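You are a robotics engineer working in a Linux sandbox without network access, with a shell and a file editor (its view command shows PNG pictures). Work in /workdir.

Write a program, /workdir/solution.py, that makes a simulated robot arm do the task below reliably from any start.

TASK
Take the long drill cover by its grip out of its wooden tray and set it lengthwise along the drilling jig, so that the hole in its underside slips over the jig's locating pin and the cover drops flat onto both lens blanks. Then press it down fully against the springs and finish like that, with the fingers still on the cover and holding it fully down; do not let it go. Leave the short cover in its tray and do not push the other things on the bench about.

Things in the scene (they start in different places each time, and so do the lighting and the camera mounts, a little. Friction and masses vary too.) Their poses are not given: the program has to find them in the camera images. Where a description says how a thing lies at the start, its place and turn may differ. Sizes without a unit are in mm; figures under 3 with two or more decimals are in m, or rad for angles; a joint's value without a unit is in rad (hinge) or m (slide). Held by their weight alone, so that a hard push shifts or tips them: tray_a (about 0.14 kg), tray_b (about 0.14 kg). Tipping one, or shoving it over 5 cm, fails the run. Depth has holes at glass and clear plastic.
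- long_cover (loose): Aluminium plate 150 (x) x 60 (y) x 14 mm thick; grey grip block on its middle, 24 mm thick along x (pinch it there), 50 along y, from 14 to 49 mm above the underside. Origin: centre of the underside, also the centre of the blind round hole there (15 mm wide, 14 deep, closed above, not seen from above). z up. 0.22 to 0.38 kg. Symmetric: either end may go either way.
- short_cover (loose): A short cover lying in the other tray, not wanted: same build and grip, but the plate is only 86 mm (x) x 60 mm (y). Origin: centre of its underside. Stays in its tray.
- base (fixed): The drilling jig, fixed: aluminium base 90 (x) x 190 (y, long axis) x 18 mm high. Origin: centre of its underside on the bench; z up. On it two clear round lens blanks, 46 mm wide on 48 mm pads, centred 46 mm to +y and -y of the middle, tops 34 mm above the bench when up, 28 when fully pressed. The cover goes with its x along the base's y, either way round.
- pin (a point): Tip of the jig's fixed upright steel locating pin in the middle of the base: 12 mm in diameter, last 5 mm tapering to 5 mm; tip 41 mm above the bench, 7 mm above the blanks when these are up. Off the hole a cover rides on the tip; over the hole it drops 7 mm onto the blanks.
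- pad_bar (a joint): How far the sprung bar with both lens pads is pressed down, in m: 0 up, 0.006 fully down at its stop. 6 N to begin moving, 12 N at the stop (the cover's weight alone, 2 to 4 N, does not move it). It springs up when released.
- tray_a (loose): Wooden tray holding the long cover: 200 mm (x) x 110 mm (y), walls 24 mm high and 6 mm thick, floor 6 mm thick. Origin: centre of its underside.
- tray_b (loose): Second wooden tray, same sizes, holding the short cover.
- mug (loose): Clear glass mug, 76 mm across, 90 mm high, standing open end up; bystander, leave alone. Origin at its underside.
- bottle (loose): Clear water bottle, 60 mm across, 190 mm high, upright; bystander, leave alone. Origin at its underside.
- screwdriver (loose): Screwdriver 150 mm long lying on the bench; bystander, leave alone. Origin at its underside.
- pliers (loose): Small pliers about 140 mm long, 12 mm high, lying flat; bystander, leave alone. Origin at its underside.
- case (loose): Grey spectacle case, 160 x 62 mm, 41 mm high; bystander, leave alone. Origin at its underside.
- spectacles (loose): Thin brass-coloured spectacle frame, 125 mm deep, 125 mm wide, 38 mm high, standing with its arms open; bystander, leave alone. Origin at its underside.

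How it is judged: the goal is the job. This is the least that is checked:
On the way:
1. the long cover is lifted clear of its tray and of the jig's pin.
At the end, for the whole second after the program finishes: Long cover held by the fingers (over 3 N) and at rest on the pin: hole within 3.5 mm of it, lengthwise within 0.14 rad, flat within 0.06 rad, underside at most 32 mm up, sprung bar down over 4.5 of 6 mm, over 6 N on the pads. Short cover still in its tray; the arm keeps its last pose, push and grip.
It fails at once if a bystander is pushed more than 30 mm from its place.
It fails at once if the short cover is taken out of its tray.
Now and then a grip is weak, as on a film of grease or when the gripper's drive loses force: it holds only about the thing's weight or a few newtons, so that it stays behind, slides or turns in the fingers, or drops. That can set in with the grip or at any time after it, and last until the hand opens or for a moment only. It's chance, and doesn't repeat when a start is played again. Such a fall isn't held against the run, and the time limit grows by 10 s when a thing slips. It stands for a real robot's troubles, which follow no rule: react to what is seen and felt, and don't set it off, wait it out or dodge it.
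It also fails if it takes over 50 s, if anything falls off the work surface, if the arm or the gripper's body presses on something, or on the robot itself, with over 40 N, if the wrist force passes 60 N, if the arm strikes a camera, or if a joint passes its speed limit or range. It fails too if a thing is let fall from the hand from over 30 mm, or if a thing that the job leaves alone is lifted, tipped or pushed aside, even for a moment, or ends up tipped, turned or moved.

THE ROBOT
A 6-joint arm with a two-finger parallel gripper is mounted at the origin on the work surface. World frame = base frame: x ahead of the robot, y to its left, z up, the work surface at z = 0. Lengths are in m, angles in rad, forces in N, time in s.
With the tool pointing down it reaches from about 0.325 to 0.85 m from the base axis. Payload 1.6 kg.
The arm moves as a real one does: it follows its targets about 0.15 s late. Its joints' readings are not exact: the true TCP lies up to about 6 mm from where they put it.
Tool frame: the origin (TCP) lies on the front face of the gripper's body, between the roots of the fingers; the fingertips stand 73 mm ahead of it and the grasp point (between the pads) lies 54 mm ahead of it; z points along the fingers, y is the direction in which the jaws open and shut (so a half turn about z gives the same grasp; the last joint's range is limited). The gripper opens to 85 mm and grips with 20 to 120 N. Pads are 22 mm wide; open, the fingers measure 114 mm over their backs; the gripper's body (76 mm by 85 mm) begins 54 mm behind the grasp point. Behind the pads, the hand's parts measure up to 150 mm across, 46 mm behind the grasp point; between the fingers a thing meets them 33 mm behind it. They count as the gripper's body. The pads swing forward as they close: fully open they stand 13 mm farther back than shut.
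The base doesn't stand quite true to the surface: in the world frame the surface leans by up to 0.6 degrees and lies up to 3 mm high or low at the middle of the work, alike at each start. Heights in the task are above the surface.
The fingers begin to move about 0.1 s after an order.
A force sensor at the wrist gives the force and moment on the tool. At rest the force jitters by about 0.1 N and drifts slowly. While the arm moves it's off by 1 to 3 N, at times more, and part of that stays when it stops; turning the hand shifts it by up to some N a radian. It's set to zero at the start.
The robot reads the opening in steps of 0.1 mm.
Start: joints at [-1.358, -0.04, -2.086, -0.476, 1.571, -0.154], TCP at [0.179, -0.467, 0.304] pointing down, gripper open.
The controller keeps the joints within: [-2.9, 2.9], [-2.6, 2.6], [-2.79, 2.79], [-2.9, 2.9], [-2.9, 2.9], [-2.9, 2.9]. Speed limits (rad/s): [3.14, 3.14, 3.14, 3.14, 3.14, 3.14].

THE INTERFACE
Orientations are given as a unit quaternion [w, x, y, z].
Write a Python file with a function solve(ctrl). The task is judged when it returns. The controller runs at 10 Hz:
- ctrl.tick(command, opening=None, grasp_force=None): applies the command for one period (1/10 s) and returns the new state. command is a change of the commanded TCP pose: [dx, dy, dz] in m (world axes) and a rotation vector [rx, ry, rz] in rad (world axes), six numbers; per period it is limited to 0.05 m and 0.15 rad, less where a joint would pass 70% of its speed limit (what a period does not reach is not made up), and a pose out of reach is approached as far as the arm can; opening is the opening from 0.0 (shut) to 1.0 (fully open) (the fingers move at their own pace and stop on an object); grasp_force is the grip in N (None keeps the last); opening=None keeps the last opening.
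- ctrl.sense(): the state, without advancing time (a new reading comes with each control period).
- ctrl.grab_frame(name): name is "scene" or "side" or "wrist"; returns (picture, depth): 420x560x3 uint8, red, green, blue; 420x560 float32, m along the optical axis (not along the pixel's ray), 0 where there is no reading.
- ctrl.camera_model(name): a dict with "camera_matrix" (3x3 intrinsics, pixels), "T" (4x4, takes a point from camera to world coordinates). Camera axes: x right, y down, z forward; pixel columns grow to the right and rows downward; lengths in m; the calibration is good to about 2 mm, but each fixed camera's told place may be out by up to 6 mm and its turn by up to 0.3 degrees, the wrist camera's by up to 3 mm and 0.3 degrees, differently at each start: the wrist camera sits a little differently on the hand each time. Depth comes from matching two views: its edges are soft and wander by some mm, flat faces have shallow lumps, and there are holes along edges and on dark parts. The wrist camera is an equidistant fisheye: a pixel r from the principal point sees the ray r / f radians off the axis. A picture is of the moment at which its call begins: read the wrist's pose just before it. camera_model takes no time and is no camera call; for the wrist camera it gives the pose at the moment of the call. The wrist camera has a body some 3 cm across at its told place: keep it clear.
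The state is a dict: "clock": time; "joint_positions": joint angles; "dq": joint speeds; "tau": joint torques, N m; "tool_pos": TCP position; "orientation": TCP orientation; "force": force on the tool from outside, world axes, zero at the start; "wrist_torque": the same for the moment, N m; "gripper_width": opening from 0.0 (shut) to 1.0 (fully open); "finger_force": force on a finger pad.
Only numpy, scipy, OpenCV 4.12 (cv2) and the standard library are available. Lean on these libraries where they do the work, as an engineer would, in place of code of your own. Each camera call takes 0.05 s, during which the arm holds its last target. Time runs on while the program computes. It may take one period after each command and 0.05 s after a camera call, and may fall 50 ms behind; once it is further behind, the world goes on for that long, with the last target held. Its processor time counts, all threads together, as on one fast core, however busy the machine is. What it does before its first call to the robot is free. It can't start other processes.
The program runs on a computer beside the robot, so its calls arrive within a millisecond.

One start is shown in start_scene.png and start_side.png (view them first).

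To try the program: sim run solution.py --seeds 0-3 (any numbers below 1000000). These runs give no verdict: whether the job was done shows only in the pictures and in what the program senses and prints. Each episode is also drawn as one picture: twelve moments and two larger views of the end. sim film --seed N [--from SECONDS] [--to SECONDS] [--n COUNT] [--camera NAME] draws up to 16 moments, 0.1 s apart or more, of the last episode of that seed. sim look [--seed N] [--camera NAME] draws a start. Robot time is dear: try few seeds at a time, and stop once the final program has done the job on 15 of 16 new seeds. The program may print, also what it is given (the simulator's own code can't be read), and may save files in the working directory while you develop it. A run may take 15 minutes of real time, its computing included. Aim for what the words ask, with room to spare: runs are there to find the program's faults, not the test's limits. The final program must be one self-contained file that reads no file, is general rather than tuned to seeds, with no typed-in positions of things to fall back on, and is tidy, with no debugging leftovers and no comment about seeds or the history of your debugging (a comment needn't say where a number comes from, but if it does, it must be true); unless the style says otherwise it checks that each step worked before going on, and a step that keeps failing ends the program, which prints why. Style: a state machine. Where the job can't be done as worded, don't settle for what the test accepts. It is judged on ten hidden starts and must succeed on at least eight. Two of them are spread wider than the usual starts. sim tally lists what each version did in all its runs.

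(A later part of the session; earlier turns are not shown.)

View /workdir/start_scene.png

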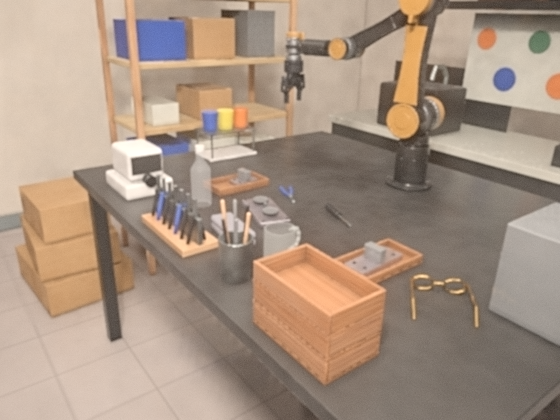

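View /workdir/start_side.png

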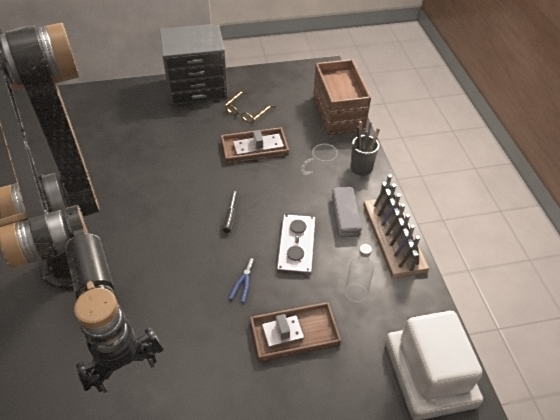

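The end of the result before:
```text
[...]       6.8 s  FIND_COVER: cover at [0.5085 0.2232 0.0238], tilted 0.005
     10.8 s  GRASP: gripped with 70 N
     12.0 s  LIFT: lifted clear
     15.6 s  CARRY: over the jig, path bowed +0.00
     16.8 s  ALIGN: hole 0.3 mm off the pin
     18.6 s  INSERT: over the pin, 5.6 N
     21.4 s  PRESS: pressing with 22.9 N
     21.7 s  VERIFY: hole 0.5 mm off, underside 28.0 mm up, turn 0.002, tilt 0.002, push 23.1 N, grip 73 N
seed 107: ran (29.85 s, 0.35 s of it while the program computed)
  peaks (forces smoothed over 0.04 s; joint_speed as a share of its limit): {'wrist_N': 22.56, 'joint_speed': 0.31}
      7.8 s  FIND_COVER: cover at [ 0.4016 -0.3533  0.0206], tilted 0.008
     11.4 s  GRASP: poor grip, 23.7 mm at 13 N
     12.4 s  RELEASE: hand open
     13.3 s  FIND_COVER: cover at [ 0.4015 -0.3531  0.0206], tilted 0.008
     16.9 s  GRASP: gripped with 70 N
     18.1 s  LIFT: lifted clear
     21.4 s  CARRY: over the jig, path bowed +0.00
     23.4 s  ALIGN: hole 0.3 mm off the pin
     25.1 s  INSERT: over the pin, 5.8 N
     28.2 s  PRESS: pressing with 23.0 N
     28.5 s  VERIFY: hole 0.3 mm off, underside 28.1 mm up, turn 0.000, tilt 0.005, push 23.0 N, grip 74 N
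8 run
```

```bash
cd /workdir; sim run solution.py --seeds 108-115 | grep -v -e printed -e SURVEY:.jig -e INSPECT; sim tally solution.py
```

```text
seed 108: ran (22.24 s, 0.39 s of it while the program computed)
  peaks (forces smoothed over 0.04 s; joint_speed as a share of its limit): {'wrist_N': 23.19, 'joint_speed': 0.27}
      6.4 s  FIND_COVER: cover at [ 0.4242 -0.3875  0.0214], tilted 0.006
     10.1 s  GRASP: gripped with 74 N
     11.3 s  LIFT: lifted clear
     14.0 s  CARRY: over the jig, path bowed +0.00
     16.0 s  ALIGN: hole 0.5 mm off the pin
     17.6 s  INSERT: over the pin, 3.0 N
     20.6 s  PRESS: pressing with 22.7 N
     20.9 s  VERIFY: hole 1.1 mm off, underside 27.9 mm up, turn 0.002, tilt 0.006, push 23.0 N, grip 76 N
seed 109: ran (23.14 s, 0.24 s of it while the program computed)
  peaks (forces smoothed over 0.04 s; joint_speed as a share of its limit): {'wrist_N': 21.28, 'joint_speed': 0.31}
      7.3 s  FIND_COVER: cover at [0.5393 0.3572 0.0236], tilted 0.010
     11.2 s  GRASP: gripped with 70 N
     12.4 s  LIFT: lifted clear
     15.4 s  CARRY: over the jig, path bowed -0.08
     16.7 s  ALIGN: hole 0.6 mm off the pin
     18.4 s  INSERT: over the pin, 5.4 N
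     21.5 s  PRESS: pressing with 22.7 N
     21.8 s  VERIFY: hole 0.6 mm off, underside 28.0 mm up, turn 0.001, tilt 0.004, push 22.8 N, grip 73 N
seed 110: ran (24.75 s, 0.25 s of it while the program computed)
  peaks (forces smoothed over 0.04 s; joint_speed as a share of its limit): {'wrist_N': 23.16, 'joint_speed': 0.31}
      7.5 s  FIND_COVER: cover at [0.4052 0.3239 0.0242], tilted 0.007
     11.6 s  GRASP: gripped with 70 N
     12.8 s  LIFT: lifted clear
     16.6 s  CARRY: over the jig, path bowed -0.04
     18.4 s  ALIGN: hole 0.7 mm off the pin
     20.1 s  INSERT: over the pin, 5.7 N
     23.1 s  PRESS: pressing with 23.1 N
     23.4 s  VERIFY: hole 0.5 mm off, underside 28.0 mm up, turn 0.001, tilt 0.005, push 23.1 N, grip 74 N
seed 111: ran (20.67 s, 0.38 s of it while the program computed)
  peaks (forces smoothed over 0.04 s; joint_speed as a share of its limit): {'wrist_N': 26.08, 'joint_speed': 0.31}
      6.2 s  FIND_COVER: cover at [0.5447 0.2695 0.0236], tilted 0.008
     10.1 s  GRASP: gripped with 71 N
     11.3 s  LIFT: lifted clear
     13.7 s  CARRY: over the jig, path bowed +0.00
     15.0 s  ALIGN: hole 0.3 mm off the pin
     16.7 s  INSERT: over the pin, 3.0 N
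     19.0 s  PRESS: pressing with 22.3 N
     19.3 s  VERIFY: hole 0.5 mm off, underside 27.9 mm up, turn 0.000, tilt 0.004, push 21.5 N, grip 74 N
seed 112: ran (36.09 s, 0.24 s of it while the program computed)
  peaks (forces smoothed over 0.04 s; joint_speed as a share of its limit): {'wrist_N': 28.76, 'joint_speed': 0.34}
      7.2 s  FIND_COVER: cover at [0.4487 0.2913 0.0234], tilted 0.006
     11.2 s  GRASP: poor grip, 23.7 mm at 14 N
     12.2 s  RELEASE: hand open
     13.1 s  FIND_COVER: cover at [0.4501 0.2913 0.0234], tilted 0.006
     17.0 s  GRASP: gripped with 70 N
     18.2 s  LIFT: lifted clear
     22.0 s  CARRY: the cover slid 6 mm in the fingers
     22.6 s  CARRY: over the jig, path bowed +0.00
     23.9 s  ALIGN: hole 0.5 mm off the pin
     25.6 s  INSERT: over the pin, 5.2 N
     25.6 s  PRESS: the hold is too poor to press with
     26.7 s  RELEASE: hand open
     27.5 s  FIND_COVER: cover at [0.5181 0.0884 0.0509], tilted 0.005
     31.5 s  GRASP: gripped afresh on the pin
     34.4 s  PRESS: pressing with 23.2 N
     34.7 s  VERIFY: hole 1.9 mm off, underside 28.1 mm up, turn 0.003, tilt 0.006, push 23.1 N, grip 73 N
seed 113: ran (22.71 s, 0.31 s of it while the program computed)
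  peaks (forces smoothed over 0.04 s; joint_speed as a share of its limit): {'wrist_N': 22.52, 'joint_speed': 0.3}
      6.7 s  FIND_COVER: cover at [ 0.5377 -0.3986  0.0214], tilted 0.004
     10.4 s  GRASP: gripped with 71 N
     11.6 s  LIFT: lifted clear
     15.2 s  CARRY: over the jig, path bowed +0.12
     16.5 s  ALIGN: hole 0.2 mm off the pin
     18.2 s  INSERT: over the pin, 6.1 N
     21.1 s  PRESS: pressing with 22.9 N
     21.4 s  VERIFY: hole 0.2 mm off, underside 28.2 mm up, turn 0.000, tilt 0.006, push 23.0 N, grip 74 N
seed 114: ran (21.54 s, 0.24 s of it while the program computed)
  peaks (forces smoothed over 0.04 s; joint_speed as a share of its limit): {'wrist_N': 20.92, 'joint_speed': 0.26}
      6.1 s  FIND_COVER: cover at [0.4405 0.2727 0.0214], tilted 0.007
      9.8 s  GRASP: gripped with 70 N
     11.0 s  LIFT: lifted clear
     13.8 s  CARRY: over the jig, path bowed +0.00
     15.8 s  ALIGN: hole 0.8 mm off the pin
     17.4 s  INSERT: over the pin, 3.3 N
     19.9 s  PRESS: pressing with 22.3 N
     20.2 s  VERIFY: hole 0.6 mm off, underside 27.9 mm up, turn 0.001, tilt 0.003, push 22.3 N, grip 73 N
seed 115: ran (27.36 s, 0.46 s of it while the program computed)
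  peaks (forces smoothed over 0.04 s; joint_speed as a share of its limit): {'wrist_N': 24.06, 'joint_speed': 0.28}
      8.0 s  FIND_COVER: cover at [ 0.5209 -0.2296  0.0185], tilted 0.008
     11.2 s  GRASP: poor grip, 23.6 mm at 25 N
     12.2 s  RELEASE: hand open
     13.1 s  FIND_COVER: cover at [ 0.5223 -0.2284  0.0185], tilted 0.010
     16.4 s  GRASP: gripped with 70 N
     17.7 s  LIFT: lifted clear
     20.4 s  CARRY: over the jig, path bowed +0.08
     21.8 s  ALIGN: hole 0.9 mm off the pin
     23.6 s  INSERT: over the pin, 5.7 N
     25.7 s  PRESS: pressing with 25.2 N
     26.0 s  VERIFY: hole 0.9 mm off, underside 28.1 mm up, turn 0.001, tilt 0.001, push 26.0 N, grip 73 N
seed 108 drawn, picture: /workdir/pics/film_42_108.png
seed 109 drawn, picture: /workdir/pics/film_42_109.png
seed 110 drawn, picture: /workdir/pics/film_42_110.png
seed 111 drawn, picture: /workdir/pics/film_42_111.png
seed 112 drawn, picture: /workdir/pics/film_42_112.png
seed 113 drawn, picture: /workdir/pics/film_42_113.png
seed 114 drawn, picture: /workdir/pics/film_42_114.png
seed 115 drawn, picture: /workdir/pics/film_42_115.png
8 run
version 1, cap.py: 1 runs, on seeds 0; peak wrist force 0 N, highest fall 0 mm, largest shift of a thing to be left alone 0 mm
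version 2, cap.py: 8 runs, on seeds 0-7; peak wrist force 0 N, highest fall 0 mm, largest shift of a thing to be left alone 0 mm
version 3, exp.py: 1 runs, on seeds 1; peak wrist force 8 N, highest fall 0 mm, largest shift of a thing to be left alone 0 mm
version 4, dev.py: 2 runs, on seeds 0-1; peak wrist force 18 N, highest fall 0 mm, largest shift of a thing to be left alone 0 mm
version 5, dev.py: 8 runs, on seeds 2-9; peak wrist force 19 N, highest fall 0 mm, largest shift of a thing to be left alone 0 mm
version 6, dev.py: 1 runs, on seeds 10; peak wrist force 22 N, highest fall 28 mm, largest shift of a thing to be left alone 0 mm
version 7, dev.py: 1 runs, on seeds 11; peak wrist force 27 N, highest fall 19 mm, largest shift of a thing to be left alone 0 mm
version 8, dev.py: 1 runs, on seeds 12; peak wrist force 20 N, highest fall 16 mm, largest shift of a thing to be left alone 0 mm
version 9, dev.py: 1 runs, on seeds 13; peak wrist force 24 N, highest fall 0 mm, largest shift of a thing to be left alone 0 mm
version 10, dev.py: 1 runs, on seeds 14; peak wrist force 5 N, highest fall 19 mm, largest shift of a thing to be left alone 103 mm
version 11, dev.py: 1 runs, on seeds 15; peak wrist force 27 N, highest fall 6 mm, largest shift of a thing to be left alone 0 mm
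version 12, solution.py as it stands: 16 runs, on seeds 100-115; peak wrist force 29 N, highest fall 0 mm, largest shift of a thing to be left alone 0 mm
```

```bash
cd /workdir; python3 - <<'E'
import cv2,glob,numpy as np
ims=[]
for s in range(100,116):
    im=cv2.imread(glob.glob(f'pics/film_*_{s}.png')[0])[675:,600:];im=cv2.resize(im[40:,100:550],(420,380));cv2.putText(im,str(s),(5,25),0,.8,(0,255,255),2);ims.append(im)
cv2.imwrite('d/a.png',np.vstack([np.hstack(ims[i:i+4]) for i in range(0,16,4)]))
E
grep -n -i -E 'seed|pickle|open\(' solution.py; rm -f dev.py i.py
```

View /workdir/d/a.png

View /workdir/pics/film_42_112.png

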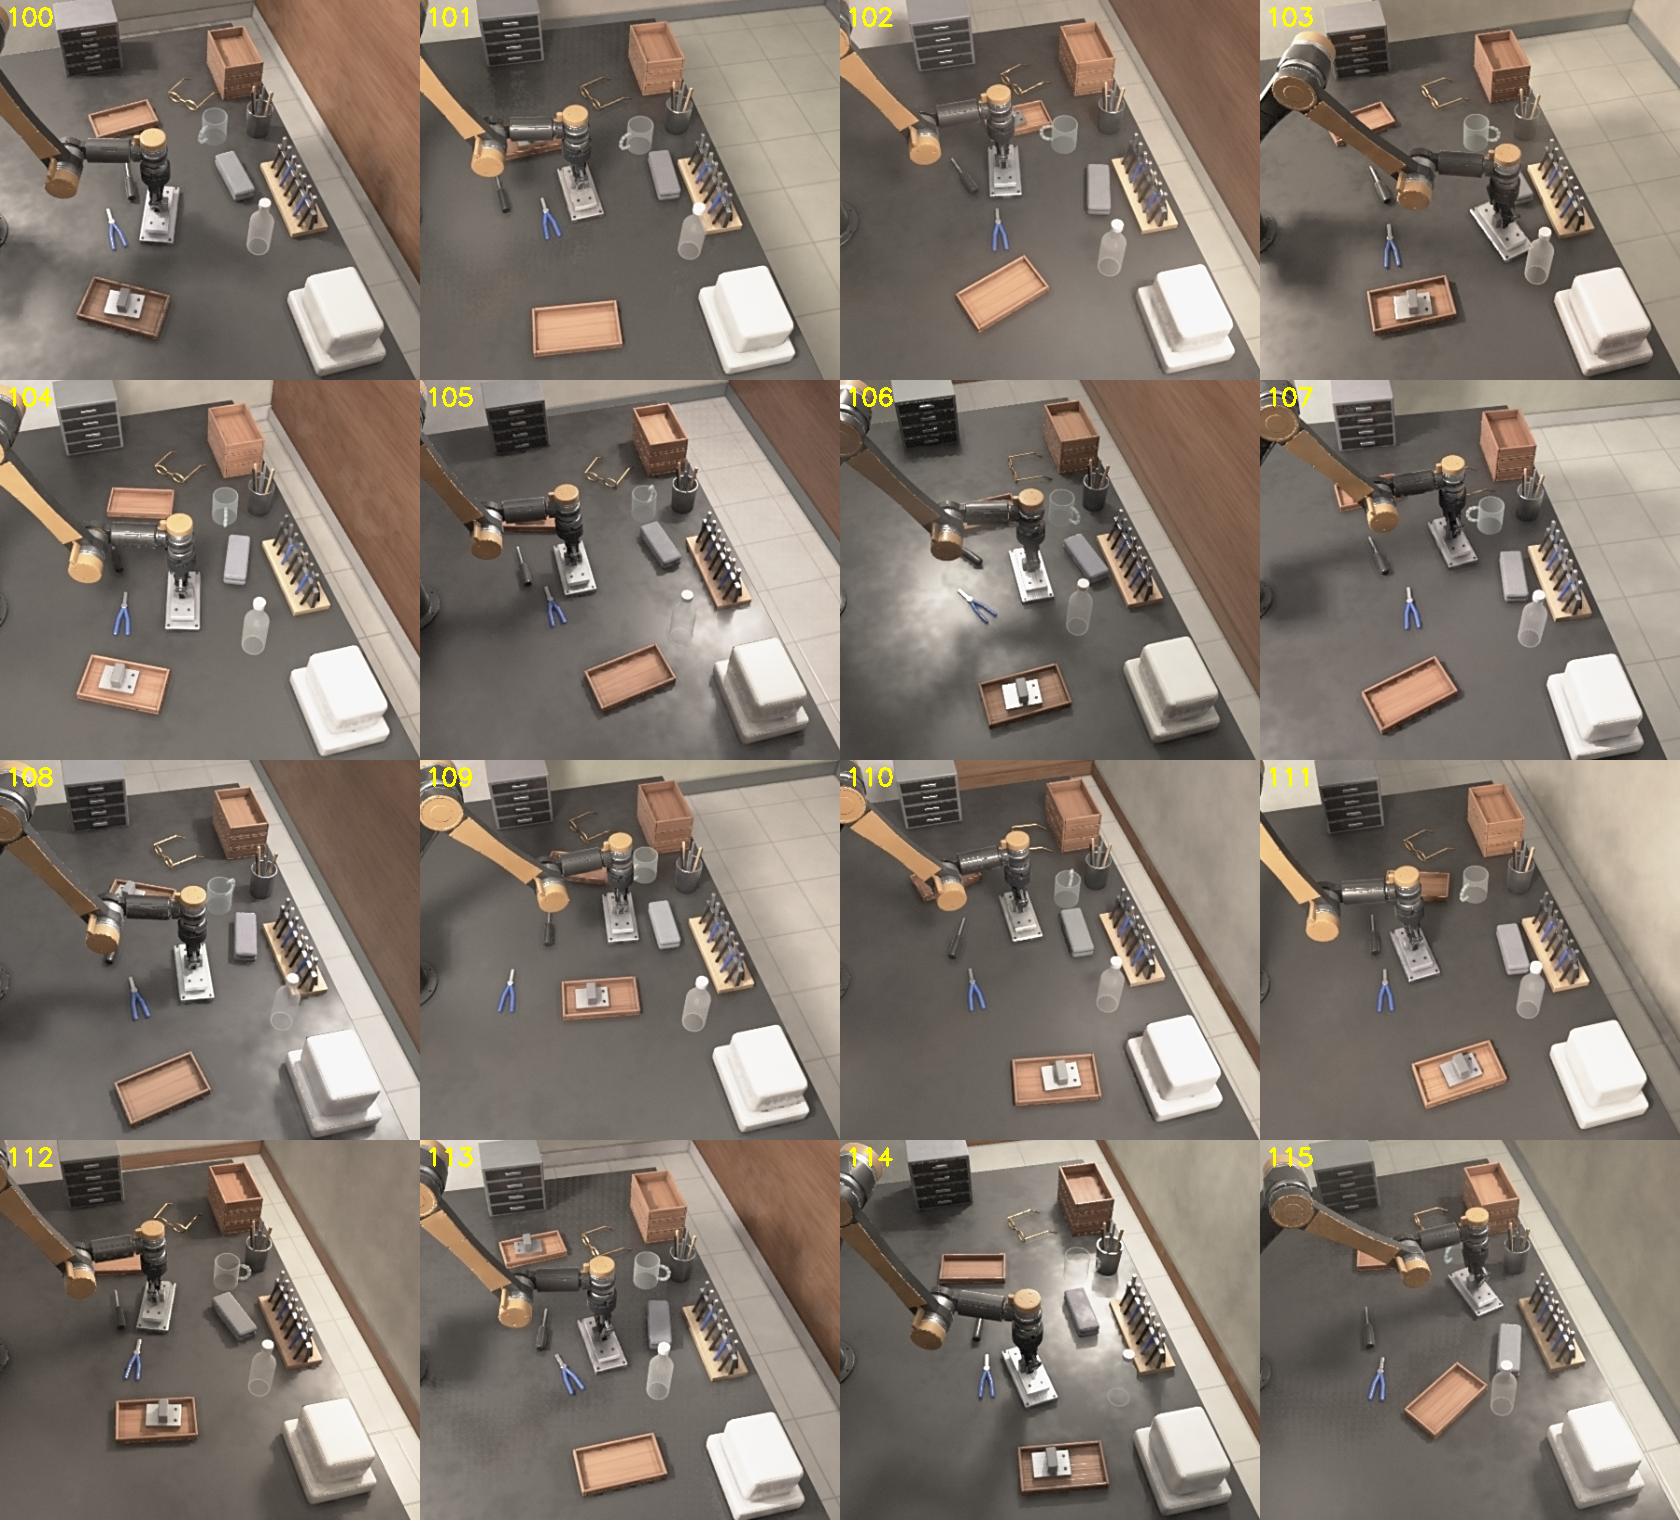

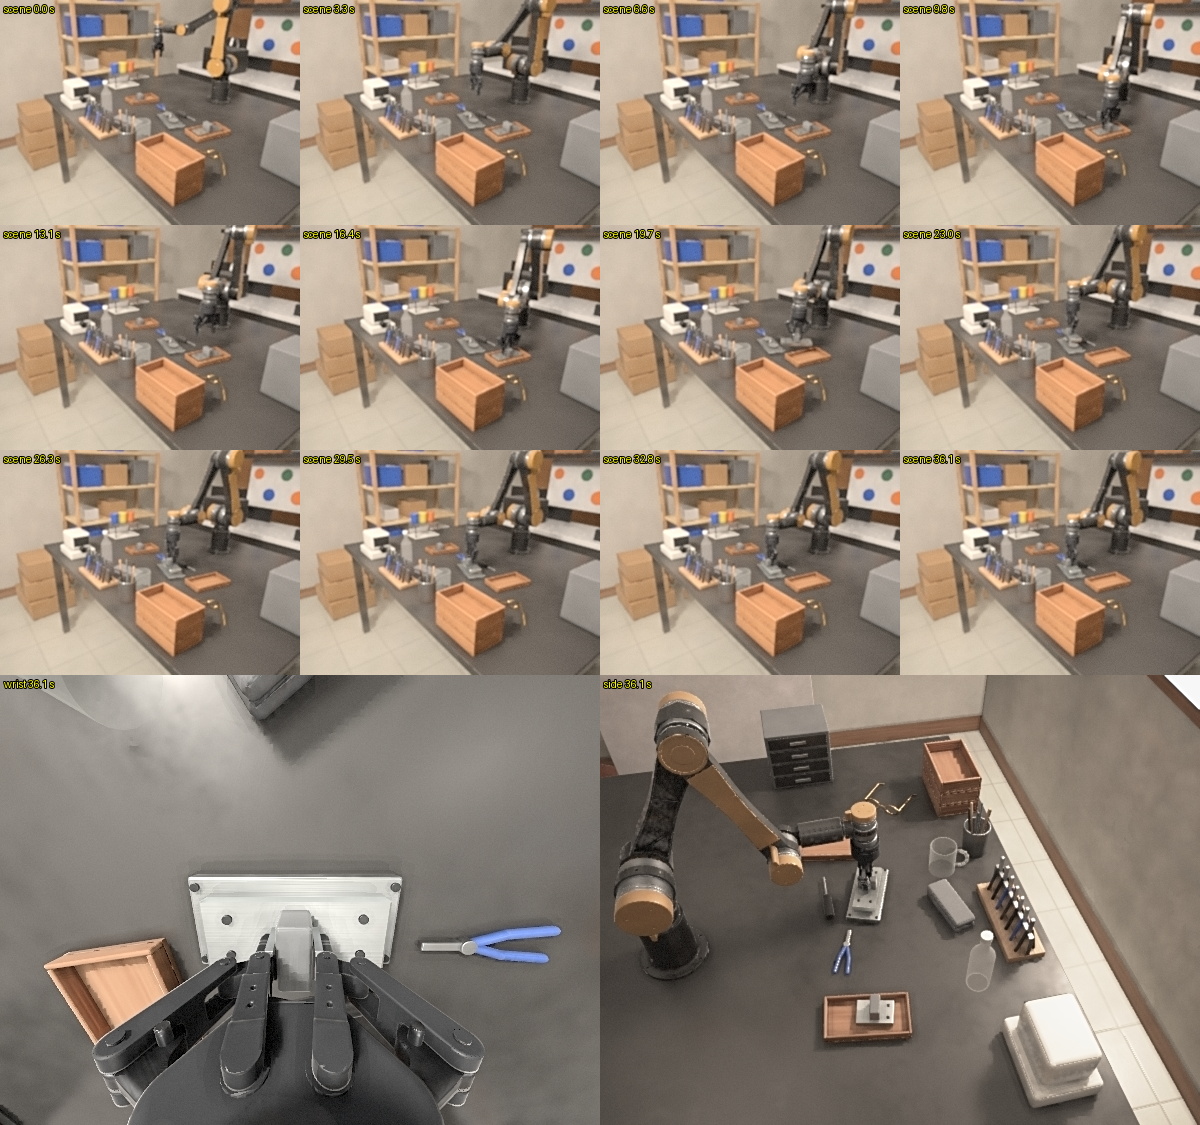

